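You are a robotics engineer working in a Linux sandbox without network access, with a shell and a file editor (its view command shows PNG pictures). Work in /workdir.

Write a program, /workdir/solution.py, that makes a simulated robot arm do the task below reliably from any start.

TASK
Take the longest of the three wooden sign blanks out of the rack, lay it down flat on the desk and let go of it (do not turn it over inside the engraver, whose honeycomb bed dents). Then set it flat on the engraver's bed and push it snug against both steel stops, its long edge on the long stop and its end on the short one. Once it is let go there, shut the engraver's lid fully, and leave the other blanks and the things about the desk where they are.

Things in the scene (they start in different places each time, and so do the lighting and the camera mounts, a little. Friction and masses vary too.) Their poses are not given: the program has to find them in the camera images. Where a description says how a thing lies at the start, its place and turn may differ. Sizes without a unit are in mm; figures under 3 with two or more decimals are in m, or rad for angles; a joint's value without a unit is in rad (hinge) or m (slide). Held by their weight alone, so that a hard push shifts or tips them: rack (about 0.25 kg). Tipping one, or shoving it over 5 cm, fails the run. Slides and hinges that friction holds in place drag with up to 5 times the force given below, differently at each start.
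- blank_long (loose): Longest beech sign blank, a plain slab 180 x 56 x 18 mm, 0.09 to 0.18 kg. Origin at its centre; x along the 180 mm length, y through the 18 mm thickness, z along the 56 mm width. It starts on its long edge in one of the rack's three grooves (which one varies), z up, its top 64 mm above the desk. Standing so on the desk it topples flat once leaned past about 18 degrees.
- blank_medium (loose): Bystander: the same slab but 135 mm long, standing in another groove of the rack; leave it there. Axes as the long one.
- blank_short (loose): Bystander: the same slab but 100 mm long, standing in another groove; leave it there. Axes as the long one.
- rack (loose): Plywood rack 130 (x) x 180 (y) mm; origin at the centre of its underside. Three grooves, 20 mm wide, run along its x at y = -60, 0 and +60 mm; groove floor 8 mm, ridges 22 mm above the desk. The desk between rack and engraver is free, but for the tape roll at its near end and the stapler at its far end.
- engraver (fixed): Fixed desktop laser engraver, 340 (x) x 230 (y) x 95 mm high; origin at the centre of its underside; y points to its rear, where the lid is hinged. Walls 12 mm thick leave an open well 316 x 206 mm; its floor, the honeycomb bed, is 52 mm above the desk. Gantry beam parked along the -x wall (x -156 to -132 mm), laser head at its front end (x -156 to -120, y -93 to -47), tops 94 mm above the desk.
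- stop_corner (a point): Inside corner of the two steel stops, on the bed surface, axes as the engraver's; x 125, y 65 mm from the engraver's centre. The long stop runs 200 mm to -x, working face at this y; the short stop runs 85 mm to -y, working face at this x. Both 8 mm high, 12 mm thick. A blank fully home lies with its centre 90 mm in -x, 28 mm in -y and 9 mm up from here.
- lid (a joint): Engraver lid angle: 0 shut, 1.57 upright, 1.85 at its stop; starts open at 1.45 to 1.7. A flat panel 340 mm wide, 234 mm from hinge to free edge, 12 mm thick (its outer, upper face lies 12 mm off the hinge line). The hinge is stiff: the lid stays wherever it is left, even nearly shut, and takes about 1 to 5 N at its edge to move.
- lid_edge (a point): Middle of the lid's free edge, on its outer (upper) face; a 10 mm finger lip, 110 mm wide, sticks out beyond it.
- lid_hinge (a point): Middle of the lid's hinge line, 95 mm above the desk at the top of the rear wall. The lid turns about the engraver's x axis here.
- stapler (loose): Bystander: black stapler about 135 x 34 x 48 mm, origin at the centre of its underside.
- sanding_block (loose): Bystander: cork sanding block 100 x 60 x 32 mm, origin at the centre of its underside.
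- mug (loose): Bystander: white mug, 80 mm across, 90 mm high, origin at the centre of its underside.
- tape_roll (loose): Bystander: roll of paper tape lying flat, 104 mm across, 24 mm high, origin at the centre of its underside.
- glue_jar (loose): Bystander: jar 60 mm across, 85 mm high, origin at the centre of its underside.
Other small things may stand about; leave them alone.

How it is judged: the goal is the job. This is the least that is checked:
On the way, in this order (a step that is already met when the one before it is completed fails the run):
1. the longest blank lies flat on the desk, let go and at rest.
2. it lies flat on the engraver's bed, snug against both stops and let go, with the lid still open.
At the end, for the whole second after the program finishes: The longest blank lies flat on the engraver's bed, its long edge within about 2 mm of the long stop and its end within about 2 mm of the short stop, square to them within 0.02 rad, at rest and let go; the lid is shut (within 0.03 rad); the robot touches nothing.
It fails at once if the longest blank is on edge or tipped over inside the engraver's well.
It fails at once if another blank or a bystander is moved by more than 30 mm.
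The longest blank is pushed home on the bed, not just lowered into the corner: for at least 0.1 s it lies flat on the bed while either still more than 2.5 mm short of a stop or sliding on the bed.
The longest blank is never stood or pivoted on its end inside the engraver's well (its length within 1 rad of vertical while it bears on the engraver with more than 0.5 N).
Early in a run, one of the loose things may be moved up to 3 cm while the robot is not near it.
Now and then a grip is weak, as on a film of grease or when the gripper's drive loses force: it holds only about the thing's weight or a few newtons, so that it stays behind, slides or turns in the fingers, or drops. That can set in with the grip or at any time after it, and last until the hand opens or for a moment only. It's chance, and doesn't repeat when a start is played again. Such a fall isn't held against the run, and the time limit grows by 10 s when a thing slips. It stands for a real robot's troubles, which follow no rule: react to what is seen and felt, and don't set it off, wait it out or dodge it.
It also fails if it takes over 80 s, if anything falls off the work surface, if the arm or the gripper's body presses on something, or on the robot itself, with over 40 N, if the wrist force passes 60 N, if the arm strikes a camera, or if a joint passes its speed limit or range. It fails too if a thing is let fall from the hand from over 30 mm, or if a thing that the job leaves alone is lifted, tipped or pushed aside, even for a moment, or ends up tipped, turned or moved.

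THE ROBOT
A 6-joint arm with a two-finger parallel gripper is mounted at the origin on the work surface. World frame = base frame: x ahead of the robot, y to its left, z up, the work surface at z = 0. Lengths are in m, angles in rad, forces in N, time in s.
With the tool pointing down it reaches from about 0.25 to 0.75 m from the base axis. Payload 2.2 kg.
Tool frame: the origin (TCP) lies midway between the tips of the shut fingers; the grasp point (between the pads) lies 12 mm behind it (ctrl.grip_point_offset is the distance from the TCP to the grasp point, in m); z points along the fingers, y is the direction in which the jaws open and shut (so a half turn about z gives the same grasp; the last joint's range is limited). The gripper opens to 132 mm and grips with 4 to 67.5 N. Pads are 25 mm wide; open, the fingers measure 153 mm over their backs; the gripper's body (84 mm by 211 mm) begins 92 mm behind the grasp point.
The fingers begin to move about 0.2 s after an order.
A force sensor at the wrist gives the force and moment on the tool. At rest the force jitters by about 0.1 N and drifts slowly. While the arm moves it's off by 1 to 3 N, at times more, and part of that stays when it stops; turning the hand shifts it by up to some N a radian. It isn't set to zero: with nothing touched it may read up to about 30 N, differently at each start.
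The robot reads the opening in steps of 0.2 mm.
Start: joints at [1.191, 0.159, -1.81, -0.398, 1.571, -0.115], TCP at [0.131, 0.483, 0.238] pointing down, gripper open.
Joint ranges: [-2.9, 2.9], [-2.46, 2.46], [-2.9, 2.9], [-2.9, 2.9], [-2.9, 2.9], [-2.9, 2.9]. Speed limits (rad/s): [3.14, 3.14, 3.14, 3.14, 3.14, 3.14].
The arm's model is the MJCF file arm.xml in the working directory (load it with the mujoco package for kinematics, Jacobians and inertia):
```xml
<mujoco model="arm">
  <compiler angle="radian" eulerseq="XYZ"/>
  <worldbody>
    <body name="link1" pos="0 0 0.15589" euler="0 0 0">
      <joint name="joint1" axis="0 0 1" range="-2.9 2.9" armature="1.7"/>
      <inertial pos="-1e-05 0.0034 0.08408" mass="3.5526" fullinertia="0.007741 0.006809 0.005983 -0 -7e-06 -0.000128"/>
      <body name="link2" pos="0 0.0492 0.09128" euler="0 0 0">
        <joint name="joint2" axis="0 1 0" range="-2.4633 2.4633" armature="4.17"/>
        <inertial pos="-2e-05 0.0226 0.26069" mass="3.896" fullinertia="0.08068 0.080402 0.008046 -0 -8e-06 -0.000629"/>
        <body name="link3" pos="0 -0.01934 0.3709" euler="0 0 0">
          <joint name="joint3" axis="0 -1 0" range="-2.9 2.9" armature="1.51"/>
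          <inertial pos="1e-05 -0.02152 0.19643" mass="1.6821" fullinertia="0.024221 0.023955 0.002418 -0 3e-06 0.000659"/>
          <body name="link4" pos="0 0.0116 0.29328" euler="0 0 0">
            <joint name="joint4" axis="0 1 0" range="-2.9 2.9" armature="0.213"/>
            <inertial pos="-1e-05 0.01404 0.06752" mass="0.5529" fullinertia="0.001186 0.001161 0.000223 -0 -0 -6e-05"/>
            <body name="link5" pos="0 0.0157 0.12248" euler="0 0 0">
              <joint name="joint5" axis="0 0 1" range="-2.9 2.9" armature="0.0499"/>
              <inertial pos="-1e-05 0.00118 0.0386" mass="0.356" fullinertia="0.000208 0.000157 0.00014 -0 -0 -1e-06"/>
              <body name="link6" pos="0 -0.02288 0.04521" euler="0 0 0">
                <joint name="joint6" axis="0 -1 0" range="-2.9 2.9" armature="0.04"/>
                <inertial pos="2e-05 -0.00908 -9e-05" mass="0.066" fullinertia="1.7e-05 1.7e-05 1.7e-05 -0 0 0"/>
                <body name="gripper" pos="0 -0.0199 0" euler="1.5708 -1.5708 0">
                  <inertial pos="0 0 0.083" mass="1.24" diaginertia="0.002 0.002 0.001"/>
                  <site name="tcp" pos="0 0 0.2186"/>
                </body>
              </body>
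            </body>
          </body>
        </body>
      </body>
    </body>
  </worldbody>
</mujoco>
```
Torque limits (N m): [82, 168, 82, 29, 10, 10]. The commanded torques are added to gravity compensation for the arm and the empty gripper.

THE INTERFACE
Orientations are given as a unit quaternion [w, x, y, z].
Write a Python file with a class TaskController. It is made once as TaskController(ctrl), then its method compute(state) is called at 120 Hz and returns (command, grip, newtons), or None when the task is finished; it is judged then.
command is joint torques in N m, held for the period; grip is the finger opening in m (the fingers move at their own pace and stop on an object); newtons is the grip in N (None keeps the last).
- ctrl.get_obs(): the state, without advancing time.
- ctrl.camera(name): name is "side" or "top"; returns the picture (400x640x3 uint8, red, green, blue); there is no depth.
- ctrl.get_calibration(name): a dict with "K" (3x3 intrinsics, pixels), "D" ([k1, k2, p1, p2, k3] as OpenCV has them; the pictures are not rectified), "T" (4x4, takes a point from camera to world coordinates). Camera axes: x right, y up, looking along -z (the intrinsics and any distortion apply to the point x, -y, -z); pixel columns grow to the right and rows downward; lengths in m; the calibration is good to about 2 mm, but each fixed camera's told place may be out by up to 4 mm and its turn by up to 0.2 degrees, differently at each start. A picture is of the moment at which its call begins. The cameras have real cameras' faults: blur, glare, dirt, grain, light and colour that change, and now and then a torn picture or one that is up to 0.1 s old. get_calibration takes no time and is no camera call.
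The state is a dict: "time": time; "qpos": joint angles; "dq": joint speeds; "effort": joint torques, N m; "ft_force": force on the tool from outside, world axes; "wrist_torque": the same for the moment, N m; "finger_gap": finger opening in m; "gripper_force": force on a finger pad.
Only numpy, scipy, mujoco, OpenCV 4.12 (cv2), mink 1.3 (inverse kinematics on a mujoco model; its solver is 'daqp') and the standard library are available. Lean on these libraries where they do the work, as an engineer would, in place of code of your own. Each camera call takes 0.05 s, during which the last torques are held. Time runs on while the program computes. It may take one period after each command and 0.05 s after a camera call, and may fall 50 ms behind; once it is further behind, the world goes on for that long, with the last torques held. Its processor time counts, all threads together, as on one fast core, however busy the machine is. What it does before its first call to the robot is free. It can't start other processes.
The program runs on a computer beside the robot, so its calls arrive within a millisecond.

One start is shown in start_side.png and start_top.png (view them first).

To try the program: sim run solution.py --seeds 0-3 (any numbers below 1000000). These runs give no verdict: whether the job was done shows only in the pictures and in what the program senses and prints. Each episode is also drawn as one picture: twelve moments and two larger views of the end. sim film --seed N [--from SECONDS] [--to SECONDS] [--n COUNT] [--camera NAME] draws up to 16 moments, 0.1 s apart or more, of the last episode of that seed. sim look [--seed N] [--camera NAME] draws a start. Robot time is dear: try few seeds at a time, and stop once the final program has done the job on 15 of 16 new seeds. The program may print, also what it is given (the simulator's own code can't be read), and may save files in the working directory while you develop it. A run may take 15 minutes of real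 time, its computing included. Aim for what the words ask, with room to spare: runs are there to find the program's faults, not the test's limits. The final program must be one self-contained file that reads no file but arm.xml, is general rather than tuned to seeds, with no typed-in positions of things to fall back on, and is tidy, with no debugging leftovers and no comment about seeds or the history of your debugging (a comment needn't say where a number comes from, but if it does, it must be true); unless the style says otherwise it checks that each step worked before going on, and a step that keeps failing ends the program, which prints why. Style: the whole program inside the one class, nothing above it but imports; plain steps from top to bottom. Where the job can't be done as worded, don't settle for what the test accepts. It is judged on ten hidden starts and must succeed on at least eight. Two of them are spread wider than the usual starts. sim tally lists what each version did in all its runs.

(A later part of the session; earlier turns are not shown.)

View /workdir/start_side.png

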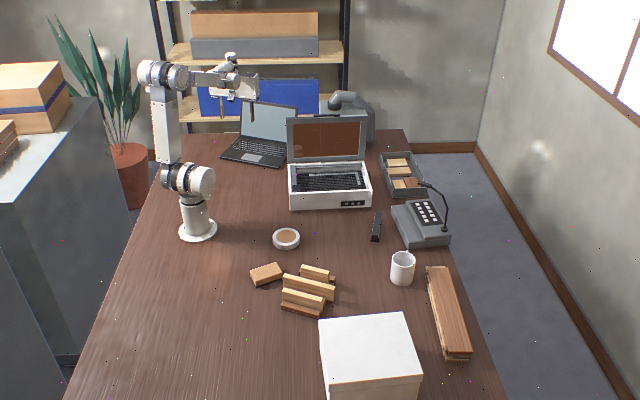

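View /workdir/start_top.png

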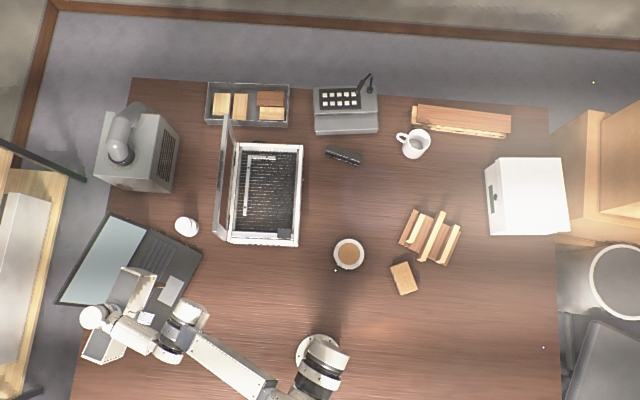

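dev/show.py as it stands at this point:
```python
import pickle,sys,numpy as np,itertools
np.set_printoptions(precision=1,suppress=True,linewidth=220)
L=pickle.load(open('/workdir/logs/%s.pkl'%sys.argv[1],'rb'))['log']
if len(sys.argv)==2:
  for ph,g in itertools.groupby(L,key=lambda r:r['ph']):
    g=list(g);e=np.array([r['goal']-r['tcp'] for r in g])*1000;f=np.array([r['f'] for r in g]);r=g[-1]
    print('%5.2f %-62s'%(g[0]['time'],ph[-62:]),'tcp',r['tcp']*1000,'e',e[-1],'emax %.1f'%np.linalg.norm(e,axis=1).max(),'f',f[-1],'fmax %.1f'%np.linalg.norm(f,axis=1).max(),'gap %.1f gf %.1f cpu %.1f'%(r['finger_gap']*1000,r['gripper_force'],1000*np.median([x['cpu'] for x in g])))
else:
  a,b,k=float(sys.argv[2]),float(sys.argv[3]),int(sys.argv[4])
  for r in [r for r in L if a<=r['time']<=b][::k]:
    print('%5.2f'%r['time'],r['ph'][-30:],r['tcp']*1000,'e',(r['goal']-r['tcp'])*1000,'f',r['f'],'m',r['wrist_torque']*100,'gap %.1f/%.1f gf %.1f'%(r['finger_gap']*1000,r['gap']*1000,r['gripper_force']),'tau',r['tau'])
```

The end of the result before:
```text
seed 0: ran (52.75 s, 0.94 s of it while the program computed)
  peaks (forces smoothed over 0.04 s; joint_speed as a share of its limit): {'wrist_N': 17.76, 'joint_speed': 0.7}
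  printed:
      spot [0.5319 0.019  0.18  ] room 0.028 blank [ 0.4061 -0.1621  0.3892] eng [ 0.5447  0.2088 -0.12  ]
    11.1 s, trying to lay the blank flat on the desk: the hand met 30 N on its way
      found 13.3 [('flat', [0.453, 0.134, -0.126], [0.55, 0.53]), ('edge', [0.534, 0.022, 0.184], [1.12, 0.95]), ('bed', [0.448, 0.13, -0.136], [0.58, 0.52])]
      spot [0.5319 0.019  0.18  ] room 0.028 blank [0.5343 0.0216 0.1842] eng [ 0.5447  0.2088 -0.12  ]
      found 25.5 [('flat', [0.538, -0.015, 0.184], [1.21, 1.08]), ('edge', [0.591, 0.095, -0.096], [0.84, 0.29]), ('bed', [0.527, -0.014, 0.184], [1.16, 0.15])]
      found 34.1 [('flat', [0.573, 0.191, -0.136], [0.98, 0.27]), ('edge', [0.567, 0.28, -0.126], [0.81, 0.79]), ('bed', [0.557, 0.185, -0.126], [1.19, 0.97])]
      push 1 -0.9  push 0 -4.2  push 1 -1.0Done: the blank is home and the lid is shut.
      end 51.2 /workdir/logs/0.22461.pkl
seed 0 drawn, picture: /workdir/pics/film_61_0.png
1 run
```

View /workdir/pics/film_61_0.png

```bash
cd /workdir; python3 dev/show.py 0.22461; python3 dev/show.py 0.22461 8.3 11.3 4
```

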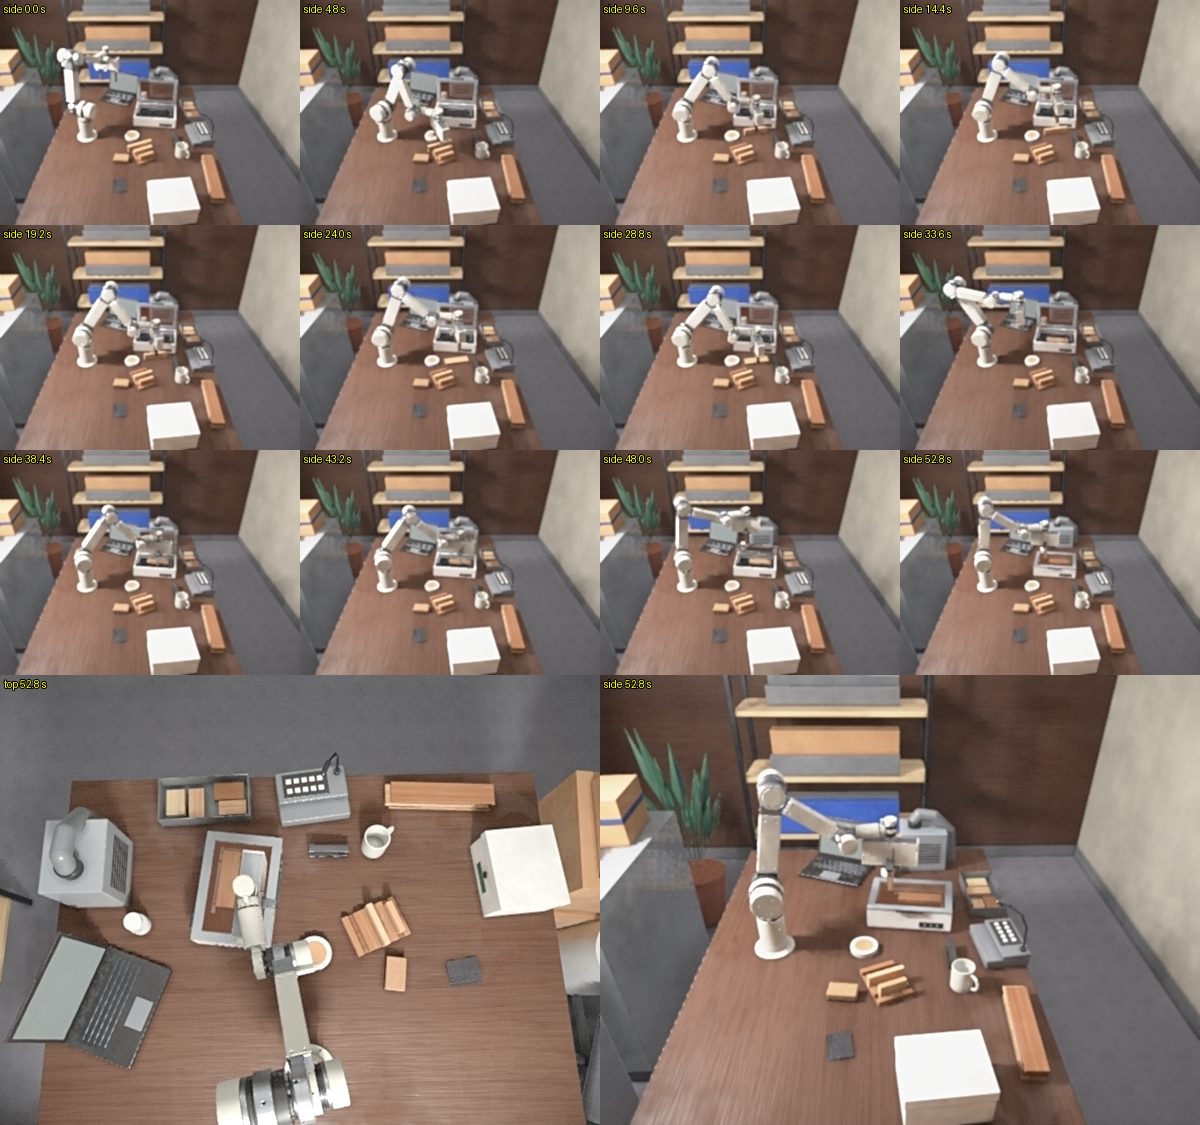

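```text
 0.00 survey/look/look                                               tcp [130.7 482.1 237.6] e [0. 0. 0.] emax 0.0 f [ 2.4  4.4 -7.4] fmax 8.9 gap 132.3 gf 0.0 cpu 0.0
 0.01 survey/look/look/resume                                        tcp [130.7 482.1 237.6] e [0. 0. 0.] emax 0.0 f [ 2.3  4.4 -7.4] fmax 8.9 gap 132.3 gf 0.0 cpu 57.0
 0.32 lay_flat/look_for_blank/wake                                   tcp [130.7 482.1 237.6] e [0. 0. 0.] emax 0.0 f [ 2.2  4.3 -7.4] fmax 8.9 gap 132.0 gf 0.0 cpu 270.5
 0.58 lay_flat/look_for_blank/tare/wait                              tcp [130.7 482.1 237.6] e [-0.  0. -0.] emax 0.0 f [ 2.2  4.3 -7.5] fmax 9.2 gap 132.0 gf 0.0 cpu 0.0
 0.71 lay_flat/look_for_blank/move/follow                            tcp [278.5   0.7 269.6] e [ 1.5 -0.7  0.4] emax 8.3 f [ 0.8 -0.6 -0.3] fmax 3.9 gap 132.0 gf 0.0 cpu 0.0
 2.15 lay_flat/look_for_blank/look/look/wait                         tcp [279.7   0.1 270.2] e [ 0.3 -0.1 -0.2] emax 1.6 f [ 0.6 -0.4 -0.2] fmax 1.0 gap 132.0 gf 0.0 cpu 0.0
 2.30 lay_flat/look_for_blank/look/look                              tcp [279.7   0.1 270.2] e [ 0.3 -0.1 -0.2] emax 0.4 f [ 0.5 -0.3 -0.2] fmax 0.7 gap 132.0 gf 0.0 cpu 0.4
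 2.31 lay_flat/look_for_blank/look/look/resume                       tcp [279.7   0.1 270.2] e [ 0.3 -0.1 -0.2] emax 0.4 f [ 0.6 -0.4 -0.1] fmax 0.8 gap 132.0 gf 0.0 cpu 57.0
 2.62 lay_flat/look_for_blank/wake                                   tcp [279.7   0.1 270.2] e [ 0.3 -0.1 -0.2] emax 0.4 f [ 0.7 -0.5 -0.2] fmax 0.9 gap 132.0 gf 0.0 cpu 197.7
 2.80 lay_flat/take_standing_blank/move/follow                       tcp [ 406.1 -161.7  135.2] e [ 0.  -0.4 -1.2] emax 7.0 f [ 0.9 -0.8 -0.8] fmax 4.8 gap 52.1 gf 0.0 cpu 0.0
 3.63 lay_flat/take_standing_blank/follow_rack/look/look/wait        tcp [ 406.4 -162.2  134.7] e [-0.3  0.  -0.7] emax 1.3 f [ 0.7 -0.4 -0.3] fmax 1.2 gap 52.1 gf 0.0 cpu 0.0
 3.78 lay_flat/take_standing_blank/follow_rack/look/look             tcp [ 406.4 -162.2  134.7] e [-0.3  0.1 -0.7] emax 0.7 f [ 0.7 -0.5 -0.4] fmax 0.9 gap 52.1 gf 0.0 cpu 0.0
 3.79 lay_flat/take_standing_blank/follow_rack/look/look/resume      tcp [ 406.4 -162.2  134.7] e [-0.3  0.  -0.7] emax 0.7 f [ 0.8 -0.5 -0.4] fmax 1.0 gap 52.1 gf 0.0 cpu 26.5
 3.95 lay_flat/take_standing_blank/follow_rack/wake                  tcp [ 406.4 -162.2  134.7] e [-0.3  0.  -0.7] emax 0.7 f [ 0.8 -0.4 -0.3] fmax 0.9 gap 52.1 gf 0.0 cpu 23.0
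 3.96 lay_flat/take_standing_blank/lower_open_hand/tare/wait         tcp [ 406.4 -162.2  134.7] e [ 0. -0.  0.] emax 0.0 f [ 0.7 -0.3 -0.1] fmax 0.9 gap 52.1 gf 0.0 cpu 0.0
 4.08 lay_flat/take_standing_blank/lower_open_hand/move/follow       tcp [ 406.9 -162.5   42.5] e [-0.5  0.3 -1.5] emax 3.7 f [-0.2 -0.3 -0.1] fmax 2.9 gap 52.1 gf 0.0 cpu 0.0
 4.70 lay_flat/take_standing_blank/grasp/tare/wait                   tcp [ 406.8 -162.4   41.8] e [-0.4  0.2 -0.8] emax 1.6 f [-0.  -0.1 -0. ] fmax 0.6 gap 52.1 gf 0.0 cpu 0.0
 4.83 lay_flat/take_standing_blank/grasp                             tcp [ 406.8 -162.4   41.8] e [-0.3  0.2 -0.8] emax 0.9 f [ 0.2 -0.1  0.4] fmax 1.4 gap 18.0 gf 4.8 cpu 0.0
 5.92 lay_flat/take_standing_blank/grasp/wait                        tcp [ 406.8 -162.4   41.7] e [-0.3  0.2 -0.7] emax 0.9 f [ 0.1 -0.1  0.5] fmax 0.7 gap 18.0 gf 3.6 cpu 0.0
 6.27 lay_flat/take_standing_blank/move/follow                       tcp [ 405.1 -161.5   58.5] e [ 1.3 -0.7  2.5] emax 2.9 f [ 0.3 -1.4 -1.1] fmax 2.9 gap 17.6 gf 35.0 cpu 0.0
 6.52 lay_flat/take_standing_blank/rise/move/follow                  tcp [ 405.7 -161.8  148.9] e [ 0.7 -0.4  2.1] emax 4.2 f [-0.   0.1 -0.6] fmax 4.4 gap 17.6 gf 35.0 cpu 0.0
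 7.02 lay_flat/stand_on_desk/move/follow                             tcp [531.   18.2 151.3] e [ 0.9  0.8 -0.3] emax 6.4 f [ 0.6  0.5 -1.3] fmax 4.1 gap 17.6 gf 35.0 cpu 0.0
 7.81 lay_flat/stand_on_desk/set_down/probe/tare/wait                tcp [531.4  18.8 151.3] e [ 0.5  0.2 -0.3] emax 1.2 f [ 0.3  0.1 -1. ] fmax 1.4 gap 17.6 gf 35.0 cpu 0.0
 7.93 lay_flat/stand_on_desk/set_down/probe                          tcp [531.9  18.8  47.1] e [-0.   0.1 -1.3] emax 2.5 f [-0.4 -0.4 -1.7] fmax 1.9 gap 17.6 gf 35.0 cpu 0.0
 9.18 lay_flat/stand_on_desk/release                                 tcp [532.5  18.7  47. ] e [-0.7  0.2 -1.2] emax 1.5 f [-1.7 -0.4  5. ] fmax 18.3 gap 17.6 gf 35.0 cpu 0.0
 9.28 lay_flat/stand_on_desk/release/set_gap                         tcp [532.5  18.7  46.9] e [-0.6  0.2 -1.1] emax 1.4 f [-0.3 -0.4  1.1] fmax 5.4 gap 23.9 gf 0.0 cpu 0.0
 9.50 lay_flat/stand_on_desk/move/follow                             tcp [531.7  18.8  33.9] e [ 0.1  0.2 -0.9] emax 2.0 f [-0.5 -0.8 -0.4] fmax 5.1 gap 25.9 gf 0.0 cpu 0.0
 9.68 lay_flat/stand_on_desk/grasp/tare/wait                         tcp [532.3  18.8  34. ] e [-0.4  0.2 -1. ] emax 1.3 f [-0.2 -0.3  1.2] fmax 2.9 gap 25.9 gf 0.0 cpu 0.0
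 9.81 lay_flat/stand_on_desk/grasp                                   tcp [532.2  18.8  33.9] e [-0.4  0.2 -0.9] emax 1.1 f [ 0.2 -0.4  0.2] fmax 0.9 gap 18.0 gf 8.0 cpu 0.0
10.50 lay_flat/stand_on_desk/grasp/wait                              tcp [532.2  18.8  33.9] e [-0.4  0.2 -0.9] emax 1.0 f [ 0.2 -0.4  0.3] fmax 0.7 gap 17.8 gf 35.0 cpu 0.0
10.85 lay_flat/tip_over/follow                                       tcp [532.6  19.3  33.9] e [-0.5 -1.4 -0.6] emax 1.6 f [-9.6  0.2 23. ] fmax 24.9 gap 17.8 gf 35.0 cpu 0.0
11.06 back_off/set_gap                                               tcp [531.8  19.5  33.1] e [ 0.8 -0.3  0.8] emax 1.2 f [-0.5  0.4 -0.5] fmax 30.4 gap 27.7 gf 0.0 cpu 0.0
11.37 back_off/rise/move/follow                                      tcp [532.2  19.1 158.2] e [0.4 0.1 1.8] emax 5.0 f [0.6 0.1 0.3] fmax 4.7 gap 29.8 gf 0.0 cpu 0.0
11.97 lay_flat/look_for_blank/move/follow                            tcp [280.2   0.3 269.1] e [-0.2 -0.3  0.9] emax 7.1 f [-0.3 -0.   0.4] fmax 3.9 gap 29.8 gf 0.0 cpu 0.0
12.85 lay_flat/look_for_blank/look/look/wait                         tcp [279.8   0.1 269.5] e [ 0.2 -0.1  0.5] emax 0.9 f [ 0.3 -0.2  0.3] fmax 0.5 gap 29.8 gf 0.0 cpu 0.0
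13.00 lay_flat/look_for_blank/look/look                              tcp [279.8   0.1 269.5] e [ 0.2 -0.1  0.5] emax 0.6 f [ 0.4 -0.3  0.1] fmax 0.5 gap 29.8 gf 0.0 cpu 0.0
13.01 lay_flat/look_for_blank/look/look/resume                       tcp [279.8   0.1 269.5] e [ 0.2 -0.1  0.5] emax 0.5 f [ 0.4 -0.3  0.1] fmax 0.5 gap 29.8 gf 0.0 cpu 49.1
13.32 lay_flat/look_for_blank/wake                                   tcp [279.7   0.1 269.5] e [ 0.3 -0.1  0.5] emax 0.5 f [ 0.5 -0.4  0.1] fmax 0.6 gap 29.8 gf 0.0 cpu 103.4
13.42 lay_flat/take_standing_blank/move/follow                       tcp [533.9  21.4 127.3] e [ 0.3  0.2 -1.3] emax 7.9 f [ 0.2  0.3 -0. ] fmax 3.8 gap 52.1 gf 0.0 cpu 0.0
14.32 lay_flat/take_standing_blank/lower_open_hand/tare/wait         tcp [534.4  21.4 126.8] e [-0.1  0.2 -0.8] emax 1.3 f [ 0.1  0.  -0.2] fmax 0.3 gap 52.1 gf 0.0 cpu 0.0
14.45 lay_flat/take_standing_blank/lower_open_hand/move/follow       tcp [534.8  21.5  34.6] e [-0.5  0.1 -1.6] emax 4.9 f [-0.1  0.1  0.1] fmax 2.8 gap 52.1 gf 0.0 cpu 0.0
15.07 lay_flat/take_standing_blank/grasp/tare/wait                   tcp [534.7  21.5  34. ] e [-0.4  0.1 -1. ] emax 1.7 f [-0.3  0.2  0.3] fmax 0.8 gap 52.1 gf 0.0 cpu 0.0
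15.19 lay_flat/take_standing_blank/grasp                             tcp [534.7  21.5  33.9] e [-0.3 -0.2 -0.9] emax 1.0 f [ 0.3 -0.6 -0.1] fmax 1.5 gap 18.0 gf 8.0 cpu 0.0
16.28 lay_flat/take_standing_blank/grasp/wait                        tcp [534.7  21.5  33.9] e [-0.3 -0.2 -0.9] emax 1.0 f [ 0.3 -0.2 -0.3] fmax 0.7 gap 17.8 gf 34.9 cpu 0.0
16.64 lay_flat/take_standing_blank/move/follow                       tcp [533.1  21.6  50.3] e [ 1.2 -0.3  2.7] emax 3.5 f [ 0.8 -0.2 -0.2] fmax 4.9 gap 17.8 gf 34.9 cpu 0.0
16.89 lay_flat/take_standing_blank/rise/move/follow                  tcp [533.7  21.5 148.9] e [ 0.7 -0.3  2.1] emax 4.5 f [ 0.2 -0.2 -1.1] fmax 4.4 gap 17.8 gf 34.9 cpu 0.0
17.42 lay_flat/stand_on_desk/move/follow                             tcp [532.8  20.  151.2] e [-1.  -1.  -0.2] emax 2.3 f [-0.9 -2.3 -0.9] fmax 4.7 gap 17.8 gf 34.9 cpu 0.0
17.52 lay_flat/stand_on_desk/set_down/probe/tare/wait                tcp [532.8  19.8 151.2] e [-0.9 -0.8 -0.2] emax 1.5 f [ 0.5  0.5 -2.1] fmax 4.2 gap 17.8 gf 34.9 cpu 0.0
17.64 lay_flat/stand_on_desk/set_down/probe                          tcp [532.2  19.   45.7] e [-0.3 -0.  -1.4] emax 2.4 f [-0.1 -0.5  3.8] fmax 3.8 gap 17.8 gf 34.9 cpu 0.0
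18.96 lay_flat/stand_on_desk/release                                 tcp [532.1  19.   45.1] e [-0.2  0.  -0.8] emax 1.3 f [-0.4 -0.6  0.1] fmax 4.4 gap 17.8 gf 34.9 cpu 0.0
19.04 lay_flat/stand_on_desk/release/set_gap                         tcp [532.2  19.   45.1] e [-0.3  0.  -0.8] emax 0.8 f [ 0.1 -0.3  2.4] fmax 2.7 gap 23.9 gf 0.0 cpu 0.0
19.27 lay_flat/stand_on_desk/move/follow                             tcp [532.2  19.   34.1] e [-0.3  0.  -1.1] emax 1.9 f [-0.1 -0.   0.2] fmax 6.1 gap 25.9 gf 0.0 cpu 0.0
19.45 lay_flat/stand_on_desk/grasp/tare/wait                         tcp [532.5  19.   34.1] e [-0.6  0.  -1.1] emax 1.5 f [ 0.5 -0.2  2.6] fmax 3.9 gap 25.9 gf 0.0 cpu 0.0
19.57 lay_flat/stand_on_desk/grasp                                   tcp [532.3  19.   33.9] e [-0.5  0.2 -0.9] emax 1.2 f [-0.   0.4 -0.2] fmax 1.2 gap 18.0 gf 8.0 cpu 0.0
20.27 lay_flat/stand_on_desk/grasp/wait                              tcp [532.3  19.   33.9] e [-0.5  0.2 -0.9] emax 1.1 f [ 0.   0.3 -0.1] fmax 0.5 gap 18.0 gf 11.3 cpu 0.0
20.62 lay_flat/tip_over/follow                                       tcp [534.6   3.5  34. ] e [ 0.3 -0.9 -0.7] emax 2.2 f [-0.1  0.3 -1.2] fmax 2.0 gap 18.0 gf 11.3 cpu 0.0
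21.62 lay_flat/tip_over/release                                      tcp [534.5   2.7  33.7] e [ 0.4 -0.1 -0.5] emax 1.1 f [-0.2 -0.2 -0.8] fmax 1.3 gap 72.7 gf 0.2 cpu 0.0
22.65 lay_flat/tip_over/release/set_gap                              tcp [534.5   2.7  33.7] e [ 0.4 -0.1 -0.4] emax 0.6 f [ 0.  -0.1 -0.8] fmax 1.0 gap 87.7 gf 0.2 cpu 0.0
22.87 lay_flat/tip_over/move/follow                                  tcp [538.6 -16.8  34. ] e [-0.2 -0.3 -0.7] emax 2.4 f [-0.   0.1 -0.2] fmax 1.8 gap 90.0 gf 0.0 cpu 0.0
23.37 lay_flat/tip_over/wait                                         tcp [538.5 -17.1  34. ] e [-0.1 -0.  -0.7] emax 0.8 f [-0.1  0.2  0. ] fmax 0.5 gap 90.0 gf 0.0 cpu 0.0
23.57 lay_flat/tip_over/move/follow                                  tcp [537.1 -18.8 150.3] e [1.4 1.7 2.9] emax 4.8 f [-0.4  0.4  0.4] fmax 5.1 gap 90.0 gf 0.0 cpu 0.0
24.15 lay_flat/look_for_blank/move/follow                            tcp [280.1   0.2 268.9] e [-0.1 -0.2  1.1] emax 7.0 f [-0.3 -0.4 -0.4] fmax 4.1 gap 90.0 gf 0.0 cpu 0.0
25.05 lay_flat/look_for_blank/look/look/wait                         tcp [279.6   0.3 269.3] e [ 0.4 -0.3  0.7] emax 1.1 f [-0.1 -0.2 -0.4] fmax 0.7 gap 90.0 gf 0.0 cpu 0.0
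25.20 lay_flat/look_for_blank/look/look                              tcp [279.6   0.2 269.3] e [ 0.4 -0.2  0.7] emax 0.8 f [-0.  -0.2 -0.4] fmax 0.4 gap 90.0 gf 0.0 cpu 0.0
25.21 lay_flat/look_for_blank/look/look/resume                       tcp [279.6   0.3 269.3] e [ 0.4 -0.3  0.7] emax 0.8 f [-0.1 -0.2 -0.2] fmax 0.3 gap 90.0 gf 0.0 cpu 50.1
25.52 lay_flat/look_for_blank/wake                                   tcp [279.7   0.2 269.3] e [ 0.3 -0.2  0.7] emax 0.8 f [-0.1 -0.1 -0.3] fmax 0.3 gap 90.0 gf 0.0 cpu 108.4
25.62 set_on_bed/take_flat_blank/move/follow                         tcp [538.1 -15.2 119.3] e [ 0.3  0.1 -1.3] emax 8.0 f [ 0.   0.2 -0.4] fmax 3.8 gap 86.0 gf 0.0 cpu 0.0
26.54 set_on_bed/take_flat_blank/lower_open_hand/tare/wait           tcp [538.5 -15.2 118.8] e [-0.1  0.1 -0.8] emax 1.2 f [-0.4  0.  -0.1] fmax 0.6 gap 86.0 gf 0.0 cpu 0.0
26.67 set_on_bed/take_flat_blank/lower_open_hand/move/follow         tcp [538.9 -15.2   4.4] e [-0.6  0.2 -1.4] emax 4.7 f [0.2 0.1 0.1] fmax 2.3 gap 86.0 gf 0.0 cpu 0.0
27.43 set_on_bed/take_flat_blank/grasp/tare/wait                     tcp [538.9 -15.2   4. ] e [-0.5  0.1 -1. ] emax 1.5 f [0.2 0.1 0.2] fmax 0.8 gap 86.0 gf 0.0 cpu 0.0
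27.56 set_on_bed/take_flat_blank/grasp                               tcp [538.8 -15.2   3.9] e [-0.5  0.2 -0.9] emax 1.1 f [-0.1 -0.3 -0.1] fmax 0.7 gap 55.9 gf 8.0 cpu 0.0
28.65 set_on_bed/take_flat_blank/grasp/wait                          tcp [538.8 -15.2   3.9] e [-0.5  0.2 -0.9] emax 1.1 f [ 0.1 -0.1 -0.2] fmax 0.5 gap 55.9 gf 35.0 cpu 0.0
29.00 set_on_bed/take_flat_blank/rise/move/follow                    tcp [537.6 -15.4 118.9] e [0.8 0.4 2.1] emax 6.0 f [-0.4  0.1 -1.2] fmax 5.0 gap 55.9 gf 35.0 cpu 0.0
29.57 set_on_bed/move/follow                                         tcp [556.3 181.8 121.4] e [ 0.4  1.3 -0.4] emax 6.2 f [ 0.1 -0.1 -1.6] fmax 4.3 gap 55.9 gf 35.0 cpu 0.0
30.32 set_on_bed/set_down/probe/tare/wait                            tcp [556.4 182.6 121.4] e [ 0.3  0.6 -0.4] emax 1.4 f [ 0.2 -0.8 -1.6] fmax 2.2 gap 55.9 gf 35.0 cpu 0.0
30.45 set_on_bed/set_down/probe                                      tcp [556.9 183.3  56. ] e [-0.2 -0.2 -1. ] emax 2.6 f [-0.6  0.6  0.8] fmax 3.8 gap 55.9 gf 35.0 cpu 0.0
31.76 set_on_bed/release                                             tcp [557.1 183.4  55.9] e [-0.4 -0.2 -1. ] emax 1.1 f [-2.   0.2  3.9] fmax 12.2 gap 55.9 gf 35.0 cpu 0.0
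31.90 set_on_bed/release/set_gap                                     tcp [557.1 183.4  55.9] e [-0.4 -0.2 -1. ] emax 1.1 f [-0.3  0.3  1.7] fmax 4.4 gap 68.0 gf 0.0 cpu 0.0
32.14 set_on_bed/rise/move/follow                                    tcp [556.1 183.2 122.9] e [0.5 0.  2.1] emax 5.1 f [-0.2  0.1  2.4] fmax 5.7 gap 70.1 gf 0.0 cpu 0.0
32.58 set_on_bed/look_for_blank/move/follow                          tcp [279.2   0.9 267.4] e [ 0.8 -0.9  2.6] emax 8.7 f [-0.   0.2  1.5] fmax 4.7 gap 70.1 gf 0.0 cpu 0.0
33.62 set_on_bed/look_for_blank/look/look/wait                       tcp [279.    0.1 268.3] e [ 1.  -0.1  1.7] emax 2.8 f [-0.   0.3  1.2] fmax 1.7 gap 70.1 gf 0.0 cpu 0.0
33.77 set_on_bed/look_for_blank/look/look                            tcp [279.    0.1 268.3] e [ 1.  -0.1  1.7] emax 1.9 f [0.1 0.4 1.3] fmax 1.3 gap 70.1 gf 0.0 cpu 0.0
33.77 set_on_bed/look_for_blank/look/look/resume                     tcp [279.1   0.1 268.4] e [ 0.9 -0.1  1.6] emax 1.8 f [0.3 0.2 1.7] fmax 1.7 gap 70.1 gf 0.0 cpu 47.0
34.08 set_on_bed/look_for_blank/wake                                 tcp [279.1   0.1 268.4] e [ 0.9 -0.1  1.6] emax 1.9 f [0.2 0.2 1.8] fmax 1.8 gap 70.1 gf 0.0 cpu 106.6
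34.18 push_home/push/push/move/follow                                tcp [551.2 134.3 126. ] e [-0.1  0.4 -1. ] emax 5.7 f [-1.5  1.1  1.5] fmax 5.1 gap 0.5 gf 0.0 cpu 0.0
35.62 push_home/push/push/lower_open_hand/tare/wait                  tcp [551.4 134.4 125.8] e [-0.3  0.3 -0.8] emax 1.0 f [-1.4  1.   1.5] fmax 2.4 gap 0.5 gf 0.0 cpu 0.0
35.75 push_home/push/push/lower_open_hand/move/follow                tcp [551.8 134.9  58. ] e [-0.6 -0.2 -2. ] emax 4.9 f [-0.   0.1 -0.5] fmax 3.1 gap 0.5 gf 0.0 cpu 0.0
< truncated lines 88-116 >
...-0.   0.1]
 8.43 t/stand_on_desk/set_down/probe [531.8  18.9 113.2] e [ 0.   0.1 -1.6] f [-0.5 -0.7  0.2] m [  5.  -11.6  -3.2] gap 17.6/0.0 gf 35.0 tau [ 5.3 12.9 -4.9 -2.1 -0.   0.1]
 8.47 t/stand_on_desk/set_down/probe [531.8  18.9 110.2] e [ 0.1  0.1 -1.6] f [-0.6 -0.3  0.1] m [  4.3 -10.5  -3.4] gap 17.6/0.0 gf 35.0 tau [ 5.2 13.  -4.9 -2.1 -0.   0. ]
 8.50 t/stand_on_desk/set_down/probe [531.8  18.9 107.2] e [ 0.1  0.1 -1.6] f [-0.2  0.   0.2] m [ 4.6 -9.5 -3. ] gap 17.6/0.0 gf 35.0 tau [ 5.3 13.  -4.9 -2.1 -0.   0. ]
 8.53 t/stand_on_desk/set_down/probe [531.8  18.9 104.2] e [ 0.1  0.1 -1.6] f [-0.3  0.4 -0.4] m [  5.2 -10.9  -2.2] gap 17.6/0.0 gf 35.0 tau [ 5.2 12.9 -4.9 -2.1 -0.  -0. ]
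 8.57 t/stand_on_desk/set_down/probe [531.8  18.9 101.2] e [ 0.   0.1 -1.6] f [ 0.1 -0.5 -0.2] m [  4.1 -10.3  -2.5] gap 17.6/0.0 gf 35.0 tau [ 5.3 13.  -4.9 -2.1 -0.  -0.1]
 8.60 t/stand_on_desk/set_down/probe [531.8  18.9  98.2] e [ 0.   0.1 -1.6] f [ 0.  -0.6 -0.5] m [  3.1 -11.   -3. ] gap 17.6/0.0 gf 35.0 tau [ 5.2 12.9 -4.8 -2.1 -0.  -0.1]
 8.63 t/stand_on_desk/set_down/probe [531.8  18.9  95.2] e [ 0.   0.1 -1.6] f [-0.1 -1.3 -0.7] m [ 3.8 -9.1 -2.5] gap 17.6/0.0 gf 35.0 tau [ 5.3 13.2 -4.9 -2.1 -0.  -0.1]
 8.67 t/stand_on_desk/set_down/probe [531.8  18.9  92.3] e [ 0.   0.1 -1.6] f [-0.2 -1.2 -0.7] m [ 5.2 -9.6 -2.3] gap 17.6/0.0 gf 35.0 tau [ 5.2 13.1 -4.9 -2.1 -0.  -0.2]
 8.70 t/stand_on_desk/set_down/probe [531.8  18.9  89.3] e [ 0.   0.1 -1.6] f [-0.2 -0.6  0.1] m [  4.9 -10.6  -2.5] gap 17.6/0.0 gf 35.0 tau [ 5.3 13.2 -4.8 -2.1 -0.  -0.2]
 8.73 t/stand_on_desk/set_down/probe [531.9  18.9  86.3] e [-0.   0.1 -1.6] f [ 0.7 -0.1  0.5] m [  5.2 -11.   -2. ] gap 17.6/0.0 gf 35.0 tau [ 5.3 13.  -4.8 -2.1 -0.  -0.2]
 8.77 t/stand_on_desk/set_down/probe [531.9  18.9  83.3] e [-0.   0.1 -1.6] f [ 0.9 -0.1 -0.1] m [  4.5 -12.1  -2.6] gap 17.6/0.0 gf 35.0 tau [ 5.2 13.2 -4.8 -2.1 -0.  -0.2]
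 8.80 t/stand_on_desk/set_down/probe [531.9  18.9  80.3] e [-0.   0.1 -1.6] f [ 0.4 -0.1 -0.2] m [  4.9 -10.8  -1.5] gap 17.6/0.0 gf 35.0 tau [ 5.3 13.  -4.7 -2.1 -0.  -0.3]
 8.83 t/stand_on_desk/set_down/probe [531.9  18.9  77.3] e [-0.   0.1 -1.7] f [-0.3 -0.  -0.8] m [ 4.1 -9.9 -2.8] gap 17.6/0.0 gf 35.0 tau [ 5.2 13.3 -4.8 -2.1 -0.1 -0.3]
 8.87 t/stand_on_desk/set_down/probe [531.9  18.9  74.3] e [-0.   0.1 -1.7] f [-0.6 -0.3 -0.8] m [  4.7 -10.3  -2.4] gap 17.6/0.0 gf 35.0 tau [ 5.2 13.3 -4.8 -2.1 -0.  -0.3]
 8.90 t/stand_on_desk/set_down/probe [531.9  18.9  71.3] e [-0.   0.1 -1.7] f [-0.3 -0.8 -0.2] m [  3.2 -10.9  -2.2] gap 17.6/0.0 gf 35.0 tau [ 5.3 13.2 -4.7 -2.1 -0.  -0.4]
 8.93 t/stand_on_desk/set_down/probe [531.9  18.8  68.3] e [-0.1  0.1 -1.7] f [-1.  -0.4  0.4] m [  3.7 -10.5  -3. ] gap 17.6/0.0 gf 35.0 tau [ 5.3 13.3 -4.7 -2.1 -0.  -0.4]
 8.97 t/stand_on_desk/set_down/probe [531.9  18.9  65.3] e [-0.1  0.1 -1.7] f [-0.5 -1.1  0.4] m [  4.2 -11.3  -2.6] gap 17.6/0.0 gf 35.0 tau [ 5.2 13.3 -4.8 -2.1 -0.1 -0.5]
 9.00 t/stand_on_desk/set_down/probe [531.9  18.9  62.3] e [-0.1  0.1 -1.7] f [-0.4 -0.9  0.7] m [  3.6 -10.3  -2.3] gap 17.6/0.0 gf 35.0 tau [ 5.3 13.4 -4.7 -2.1 -0.  -0.5]
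 9.03 t/stand_on_desk/set_down/probe [531.9  18.9  59.3] e [-0.1  0.1 -1.7] f [-0.2 -0.8  0.9] m [  3.2 -10.5  -2.3] gap 17.6/0.0 gf 35.0 tau [ 5.3 13.4 -4.7 -2.1 -0.1 -0.5]
 9.07 t/stand_on_desk/set_down/probe [531.9  18.9  56.3] e [-0.1  0.1 -1.7] f [-0.8 -0.7  0.2] m [  2.5 -10.5  -3.6] gap 17.6/0.0 gf 35.0 tau [ 5.3 13.4 -4.6 -2.1 -0.  -0.6]
 9.10 t/stand_on_desk/set_down/probe [532.   18.9  53.3] e [-0.1  0.1 -1.7] f [-0.6 -0.5  0.2] m [  4.4 -10.3  -2.6] gap 17.6/0.0 gf 35.0 tau [ 5.3 13.4 -4.7 -2.  -0.1 -0.6]
 9.13 t/stand_on_desk/set_down/probe [532.   18.9  50.3] e [-0.1  0.1 -1.7] f [ 0.1 -0.4  0.6] m [  4.3 -11.2  -2.7] gap 17.6/0.0 gf 35.0 tau [ 5.4  8.2 -4.  -1.9 -0.1 -0.6]
 9.17 t/stand_on_desk/set_down/probe [531.9  18.8  47.6] e [-0.   0.1 -1.3] f [ 0.  -0.3 -1.9] m [ 3.4 -5.6 -2.4] gap 17.6/0.0 gf 35.0 tau [ 5.4  0.6 -2.8 -1.9 -0.  -0.7]
 9.20 lay_flat/stand_on_desk/release [532.5  18.6  47. ] e [-0.6  0.4 -1.2] f [-1.4 -2.2  5.6] m [-11.8 -26.7  -2.5] gap 17.6/20.1 gf 35.0 tau [ 5.7 10.  -4.2 -1.3  0.  -0.7]
 9.23 lay_flat/stand_on_desk/release [532.5  18.8  47. ] e [-0.7  0.2 -1.2] f [-0.2  0.6  2.7] m [ 9.8  2.9 -0.8] gap 17.6/23.5 gf 35.0 tau [ 4.4 10.8 -5.  -1.3 -0.  -0.7]
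 9.27 lay_flat/stand_on_desk/release [532.5  18.7  47. ] e [-0.7  0.2 -1.2] f [-1.7 -0.4  5. ] m [ 1.2 27.4 -1.6] gap 17.6/26.0 gf 35.0 tau [ 5.1 12.3 -5.  -1.3  0.  -0.8]
 9.30 /stand_on_desk/release/set_gap [532.5  18.7  47. ] e [-0.7  0.2 -1.2] f [-1.5 -0.6  4.8] m [ 4.5 26.5 -1. ] gap 17.6/26.0 gf 35.0 tau [ 5.2 12.2 -4.9 -1.2  0.  -0.8]
 9.33 /stand_on_desk/release/set_gap [532.5  18.7  47. ] e [-0.7  0.3 -1.2] f [-1.6 -0.3  4.9] m [ 5.8 27.5 -1.4] gap 17.6/26.0 gf 35.0 tau [ 5.2 12.1 -4.9 -1.2  0.1 -0.8]
 9.37 /stand_on_desk/release/set_gap [532.5  18.7  47. ] e [-0.7  0.2 -1.2] f [-1.6 -0.4  4.8] m [ 5.1 27.7 -2.4] gap 17.6/26.0 gf 35.0 tau [ 5.2 12.4 -4.9 -1.1  0.1 -0.9]
 9.40 /stand_on_desk/release/set_gap [532.5  18.7  47. ] e [-0.7  0.2 -1.2] f [-1.1 -0.4  3.8] m [-3.4 -7.2 -2.1] gap 18.2/26.0 gf 0.4 tau [ 5.1 12.3 -4.9 -1.   0.1 -0.7]
 9.43 /stand_on_desk/release/set_gap [532.4  18.8  46.9] e [-0.6  0.2 -1.1] f [-0.6 -0.4  1.2] m [ 4.  -5.7 -3.1] gap 19.9/26.0 gf 0.0 tau [ 5.1 11.9 -4.7 -1.   0.1 -0.7]
 9.47 /stand_on_desk/release/set_gap [532.5  18.7  47. ] e [-0.7  0.2 -1.2] f [-0.  -0.5  1.9] m [  2.4 -10.8  -2.3] gap 22.3/26.0 gf 0.0 tau [ 5.1 12.3 -4.9 -0.9  0.1 -0.7]
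 9.50 flat/stand_on_desk/move/follow [532.5  18.8  47. ] e [-0.6  0.2 -1.1] f [-0.4 -0.4  1.1] m [  4.4 -10.1  -2.9] gap 24.2/26.0 gf 0.0 tau [ 5.1 15.  -5.1 -0.9  0.1 -0.7]
 9.53 flat/stand_on_desk/move/follow [532.5  18.8  46.5] e [-0.7  0.2 -1.8] f [ 0.1 -0.4  4.6] m [  3.8 -12.4  -2.7] gap 25.1/26.0 gf 0.0 tau [ 4.6 45.2 -9.5 -2.3  0.1 -0.7]
 9.57 flat/stand_on_desk/move/follow [532.2  18.8  43.4] e [-0.4  0.2 -1.8] f [ 0.4 -0.4  3.8] m [ 3.2 -9.3 -2. ] gap 25.6/26.0 gf 0.0 tau [ 4.9 29.5 -6.8 -2.2  0.2 -0.7]
 9.60 flat/stand_on_desk/move/follow [531.8  18.8  38.7] e [ 0.1  0.2 -1.4] f [ 1.  -0.7  1.7] m [ 4.9 -9.7 -2.5] gap 25.8/26.0 gf 0.0 tau [ 5.3  1.6 -3.2 -1.7  0.2 -0.7]
 9.63 flat/stand_on_desk/move/follow [531.5  18.8  34.9] e [ 0.4  0.2 -0.9] f [ 0.7 -0.5 -1.4] m [ 4.1 -8.9 -2.7] gap 25.9/26.0 gf 0.0 tau [  5.4 -17.   -1.4  -1.4   0.2  -0.7]
 9.67 flat/stand_on_desk/move/follow [531.7  18.8  33.8] e [ 0.2  0.2 -0.8] f [-0.4 -0.7 -1.2] m [ 4.3 -7.8 -2.8] gap 25.9/26.0 gf 0.0 tau [ 5.3 -4.  -3.2 -1.5  0.2 -0.7]
 9.70 /stand_on_desk/grasp/tare/wait [532.1  18.8  34.3] e [-0.3  0.2 -1.3] f [ 0.7 -0.3  2.8] m [  5.1 -19.8  -1.4] gap 25.9/26.0 gf 0.0 tau [ 5.1 15.2 -6.2 -1.2  0.2 -0.7]
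 9.73 /stand_on_desk/grasp/tare/wait [532.3  18.8  34.2] e [-0.4  0.2 -1.2] f [-0.1 -0.5  1. ] m [  1.8 -11.1  -2.7] gap 25.9/26.0 gf 0.0 tau [ 5.2 10.8 -4.9 -1.5  0.2 -0.7]
 9.77 /stand_on_desk/grasp/tare/wait [532.3  18.8  34.1] e [-0.4  0.2 -1.1] f [-0.2 -0.3  1.3] m [  4.6 -11.9  -2.7] gap 25.9/26.0 gf 0.0 tau [ 5.1 10.5 -4.9 -1.5  0.2 -0.7]
 9.80 /stand_on_desk/grasp/tare/wait [532.3  18.8  34. ] e [-0.4  0.2 -1. ] f [-0.2 -0.3  1.2] m [  3.8 -11.5  -3.4] gap 25.9/26.0 gf 0.0 tau [ 5.1 10.9 -4.8 -1.5  0.2 -0.7]
 9.83 lay_flat/stand_on_desk/grasp [532.3  18.8  33.9] e [-0.4  0.2 -0.9] f [ 0.2 -0.1  0.1] m [  3.4 -10.3  -2.2] gap 25.9/24.8 gf 0.0 tau [ 5.2 10.8 -4.9 -1.5  0.3 -0.7]
 9.87 lay_flat/stand_on_desk/grasp [532.3  18.8  33.9] e [-0.4  0.2 -0.9] f [-0.1  0.  -0.1] m [  3.7 -10.2  -2.9] gap 25.9/23.7 gf 0.0 tau [ 5.1 11.1 -4.9 -1.5  0.3 -0.7]
 9.90 lay_flat/stand_on_desk/grasp [532.2  18.8  33.9] e [-0.4  0.2 -0.9] f [-0.  -0.1  0.1] m [  3.4 -10.1  -2.7] gap 25.9/22.5 gf 0.0 tau [ 5.1 10.9 -4.9 -1.5  0.3 -0.7]
 9.93 lay_flat/stand_on_desk/grasp [532.2  18.8  33.9] e [-0.4  0.2 -0.9] f [0.2 0.  0. ] m [  3.6 -11.1  -4. ] gap 25.9/21.3 gf 0.0 tau [ 5.1 11.  -4.8 -1.5  0.3 -0.7]
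 9.97 lay_flat/stand_on_desk/grasp [532.2  18.8  33.9] e [-0.4  0.2 -0.9] f [ 0.1 -0.1  0.1] m [  2.4 -10.2  -3.3] gap 25.9/20.2 gf 0.0 tau [ 5.1 11.2 -4.9 -1.4  0.3 -0.7]
10.00 lay_flat/stand_on_desk/grasp [532.2  18.8  33.9] e [-0.4  0.2 -0.9] f [ 0.2 -0.   0.2] m [ 3.8 -9.9 -2.8] gap 25.9/19.0 gf 0.0 tau [ 5.1 11.4 -4.8 -1.4  0.3 -0.7]
10.03 lay_flat/stand_on_desk/grasp [532.2  18.8  33.9] e [-0.4  0.2 -0.9] f [ 0.2  0.  -0. ] m [  3.5 -10.   -2.7] gap 25.8/17.8 gf 0.0 tau [ 5.2 11.1 -4.8 -1.4  0.3 -0.7]
10.07 lay_flat/stand_on_desk/grasp [532.2  18.8  33.9] e [-0.4  0.2 -0.9] f [ 0.3 -0.   0.3] m [  3.6 -11.1  -3.1] gap 25.1/16.7 gf 0.0 tau [ 5.2 11.3 -4.7 -1.4  0.3 -0.7]
10.10 lay_flat/stand_on_desk/grasp [532.2  18.8  33.9] e [-0.4  0.2 -0.9] f [ 0.  -0.1  0.3] m [  3.6 -10.6  -2.1] gap 24.0/15.5 gf 0.0 tau [ 5.2 11.1 -4.7 -1.3  0.4 -0.7]
10.13 lay_flat/stand_on_desk/grasp [532.2  18.8  33.9] e [-0.4  0.2 -0.9] f [ 0.2 -0.1  0.1] m [  4.4 -10.7  -2.6] gap 23.0/14.3 gf 0.0 tau [ 5.1 11.3 -4.6 -1.3  0.4 -0.7]
10.17 lay_flat/stand_on_desk/grasp [532.3  18.8  33.9] e [-0.4  0.2 -0.9] f [0.  0.  0.3] m [ 3.7 -9.7 -2.4] gap 22.0/13.2 gf 0.0 tau [ 5.1 11.3 -4.6 -1.3  0.4 -0.7]
10.20 lay_flat/stand_on_desk/grasp [532.2  18.8  33.8] e [-0.4  0.2 -0.8] f [ 0.2 -0.   0.3] m [  3.7 -10.1  -2.5] gap 20.8/12.0 gf 0.0 tau [ 5.1 11.1 -4.6 -1.3  0.4 -0.7]
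10.23 lay_flat/stand_on_desk/grasp [532.2  18.8  33.9] e [-0.4  0.2 -0.9] f [0.1 0.  0.3] m [  2.7 -10.8  -3.4] gap 19.5/10.8 gf 0.0 tau [ 5.1 11.2 -4.5 -1.2  0.4 -0.7]
10.27 lay_flat/stand_on_desk/grasp [532.2  18.8  33.9] e [-0.4  0.2 -0.9] f [0.  0.  0.2] m [ -2.7 -11.5  -3.2] gap 18.5/9.7 gf 0.2 tau [ 5.1 11.2 -4.5 -1.2  0.4 -0.7]
10.30 lay_flat/stand_on_desk/grasp [532.2  18.8  33.9] e [-0.4  0.2 -0.9] f [ 0.1 -0.1  0.6] m [-1.9 -5.3 -0.6] gap 18.0/8.5 gf 8.0 tau [ 4.6 11.3 -4.5 -1.2  0.4 -0.7]
10.33 lay_flat/stand_on_desk/grasp [532.2  18.8  33.9] e [-0.4  0.2 -0.9] f [ 0.2 -0.3  0.2] m [ -2.1 -15.   -1.2] gap 18.0/7.3 gf 8.0 tau [ 5.1 11.3 -4.4 -1.1  0.4 -0.7]
10.37 lay_flat/stand_on_desk/grasp [532.2  18.8  33.9] e [-0.4  0.2 -0.9] f [ 0.2 -0.4  0.3] m [ -4.8 -14.3  -2.7] gap 18.0/6.2 gf 8.0 tau [ 5.  11.2 -4.4 -1.1  0.5 -0.7]
10.40 lay_flat/stand_on_desk/grasp [532.2  18.8  33.9] e [-0.4  0.2 -0.9] f [ 0.2 -0.3  0.1] m [ -4.9 -12.5  -2.9] gap 18.0/5.0 gf 8.0 tau [ 5.1 11.2 -4.3 -1.1  0.5 -0.7]
10.43 lay_flat/stand_on_desk/grasp [532.2  18.8  33.9] e [-0.4  0.2 -0.9] f [ 0.4 -0.4  0.2] m [ -4.  -13.4  -1.4] gap 18.0/3.8 gf 8.0 tau [ 5.  11.2 -4.3 -1.1  0.5 -0.7]
10.47 lay_flat/stand_on_desk/grasp [532.2  18.8  33.9] e [-0.4  0.2 -0.9] f [ 0.3 -0.3  0.4] m [ -4.  -13.6  -2.4] gap 18.0/2.7 gf 8.0 tau [ 5.1 11.3 -4.3 -1.   0.5 -0.7]
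10.50 _flat/stand_on_desk/grasp/wait [532.2  18.8  33.9] e [-0.4  0.2 -0.9] f [ 0.2 -0.3  0.2] m [ -4.1 -13.   -2.4] gap 18.0/0.0 gf 8.0 tau [ 4.9 11.2 -4.2 -1.   0.5 -0.7]
10.53 _flat/stand_on_desk/grasp/wait [532.2  18.8  33.9] e [-0.4  0.2 -0.9] f [ 0.3 -0.4  0.2] m [ -7.  -12.5  -1.6] gap 17.8/0.0 gf 35.0 tau [ 5.1 11.  -4.2 -1.   0.5 -0.7]
10.57 _flat/stand_on_desk/grasp/wait [532.2  18.8  33.9] e [-0.4  0.2 -0.9] f [ 0.1 -0.4  0.3] m [ -6.6 -11.9  -2. ] gap 17.8/0.0 gf 35.0 tau [ 5.1 11.1 -4.2 -1.   0.6 -0.7]
10.60 _flat/stand_on_desk/grasp/wait [532.3  18.7  33.9] e [-0.4  0.2 -0.9] f [ 0.4 -0.3  0.5] m [ -6.2 -12.1  -1.8] gap 17.8/0.0 gf 35.0 tau [ 5.1 11.3 -4.1 -0.9  0.6 -0.7]
10.63 _flat/stand_on_desk/grasp/wait [532.2  18.8  33.9] e [-0.4  0.2 -0.9] f [ 0.2 -0.4  0.4] m [ -7.5 -11.5  -1.9] gap 17.8/0.0 gf 35.0 tau [ 5.1 11.2 -4.  -0.9  0.6 -0.7]
10.67 _flat/stand_on_desk/grasp/wait [532.2  18.8  33.9] e [-0.4  0.2 -0.9] f [ 0.4 -0.4  0.3] m [ -6.8 -12.9  -1.7] gap 17.8/0.0 gf 35.0 tau [ 5.  11.2 -4.  -0.9  0.6 -0.7]
10.70 _flat/stand_on_desk/grasp/wait [532.3  18.8  33.9] e [-0.4  0.2 -0.9] f [ 0.2 -0.3  0.3] m [ -6.  -12.4  -1.9] gap 17.8/0.0 gf 35.0 tau [ 5.  11.4 -4.  -0.8  0.6 -0.7]
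10.73 _flat/stand_on_desk/grasp/wait [532.2  18.8  33.9] e [-0.4  0.2 -0.9] f [ 0.1 -0.5  0.1] m [ -7.3 -13.2  -2.1] gap 17.8/0.0 gf 35.0 tau [ 5.  11.3 -4.  -0.8  0.6 -0.7]
10.77 _flat/stand_on_desk/grasp/wait [532.2  18.8  33.9] e [-0.4  0.2 -0.9] f [ 0.2 -0.4  0.3] m [ -6.5 -12.5  -0.9] gap 17.8/0.0 gf 35.0 tau [ 5.1 11.3 -3.9 -0.8  0.6 -0.7]
10.80 _flat/stand_on_desk/grasp/wait [532.2  18.8  33.9] e [-0.4  0.2 -0.9] f [ 0.2 -0.4  0.2] m [ -6.2 -12.3  -2.4] gap 17.8/0.0 gf 35.0 tau [ 5.  11.2 -3.9 -0.8  0.7 -0.7]
10.83 _flat/stand_on_desk/grasp/wait [532.2  18.8  33.9] e [-0.4  0.2 -0.9] f [ 0.2 -0.5  0.3] m [ -7.  -12.4  -2. ] gap 17.8/0.0 gf 35.0 tau [ 5.  11.3 -3.9 -0.7  0.7 -0.7]
10.87 lay_flat/tip_over/follow [532.2  18.8  33.9] e [-0.4  0.2 -0.9] f [ 0.3 -0.4  0.3] m [ -5.6 -13.9  -2.4] gap 17.8/0.0 gf 35.0 tau [ 4.1 11.  -3.5 -0.6  0.7 -0.7]
10.90 lay_flat/tip_over/follow [532.2  18.7  33.9] e [-0.4  0.2 -0.9] f [ 0.2 -0.4  0.5] m [ -6.6 -13.1  -1.9] gap 17.8/0.0 gf 35.0 tau [ 0.8 10.4 -2.7 -0.3  0.9 -0.8]
10.93 lay_flat/tip_over/follow [532.2  18.9  33.9] e [-0.4 -0.  -0.8] f [ 0.1 -1.3  0.1] m [-22.   -9.2  -3.5] gap 17.8/0.0 gf 35.0 tau [-5.1  9.1 -1.1  0.3  1.  -0.8]
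10.97 lay_flat/tip_over/follow [532.3  19.5  33.9] e [-0.4 -0.8 -0.8] f [ 0.3  0.4 -0.4] m [-6.1 -1.8 -1.5] gap 17.8/0.0 gf 35.0 tau [-10.4   7.4   1.    1.4   0.9  -0.8]
11.00 lay_flat/tip_over/follow [532.4  19.8  33.9] e [-0.5 -1.3 -0.7] f [-0.4  0.4  2.2] m [-33.8  29.   -4. ] gap 17.8/0.0 gf 35.0 tau [-11.1   5.4   4.2   2.3   1.2  -0.8]
11.03 lay_flat/tip_over/follow [532.5  19.5  33.9] e [-0.5 -1.4 -0.7] f [-4.6 -0.3 14.4] m [-24.2 145.6  -2.5] gap 17.8/0.0 gf 35.0 tau [-10.9   4.3   5.4   3.3   1.3  -0.9]
11.07 back_off/set_gap [532.8  19.   34. ] e [-0.2  0.2 -0.1] f [-9.  -2.8 19. ] m [-20.9 181.6   1.8] gap 17.8/29.8 gf 35.0 tau [-45.3  44.4  35.    8.2  -0.7  -1.1]
11.10 back_off/set_gap [533.   19.3  34. ] e [-0.4 -0.1 -0.1] f [-1.5  1.1  8.8] m [ 3.4 66.5  1.3] gap 17.8/29.8 gf 35.0 tau [ 2.3  4.9  0.5  1.6  0.7 -0.6]
11.13 back_off/set_gap [533.   19.3  34. ] e [-0.4 -0.1 -0.1] f [-2.1 -1.6  9. ] m [-73.   67.4   1.2] gap 17.8/29.8 gf 35.0 tau [ 2.9  4.7  0.8  1.8  0.7 -0.6]
11.17 back_off/set_gap [533.   19.3  34. ] e [-0.4 -0.1 -0.1] f [-2.5 -1.4  9.5] m [-51.6  74.7   2.5] gap 17.8/29.8 gf 35.0 tau [ 3.5  4.5  1.2  2.   0.6 -0.6]
11.20 back_off/set_gap [533.   19.3  34. ] e [-0.4 -0.1 -0.1] f [-2.3 -1.4  9.5] m [-41.2  78.9   3.1] gap 17.8/29.8 gf 35.0 tau [ 4.   4.2  1.5  2.2  0.5 -0.6]
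11.23 back_off/set_gap [533.   19.3  34. ] e [-0.4 -0.1 -0.1] f [-2.1 -1.3  9.4] m [-47.6  78.1   2.8] gap 17.8/29.8 gf 35.0 tau [ 4.4  4.1  1.9  2.5  0.5 -0.6]
11.27 back_off/set_gap [533.   19.4  34. ] e [-0.4 -0.2 -0.1] f [-0.8 -1.1  6. ] m [ -7.3 -20.6  -4.3] gap 18.2/29.8 gf 0.0 tau [ 4.6  3.5  2.3  2.5  0.3 -0.6]
11.30 back_off/set_gap [532.3  19.5  33.5] e [ 0.2 -0.3  0.4] f [-1.2  0.2 -1. ] m [-1.8 -3.7 -2.8] gap 22.5/29.8 gf 0.0 tau [ 4.9  1.5  3.8  1.2  0.2 -0.5]
```

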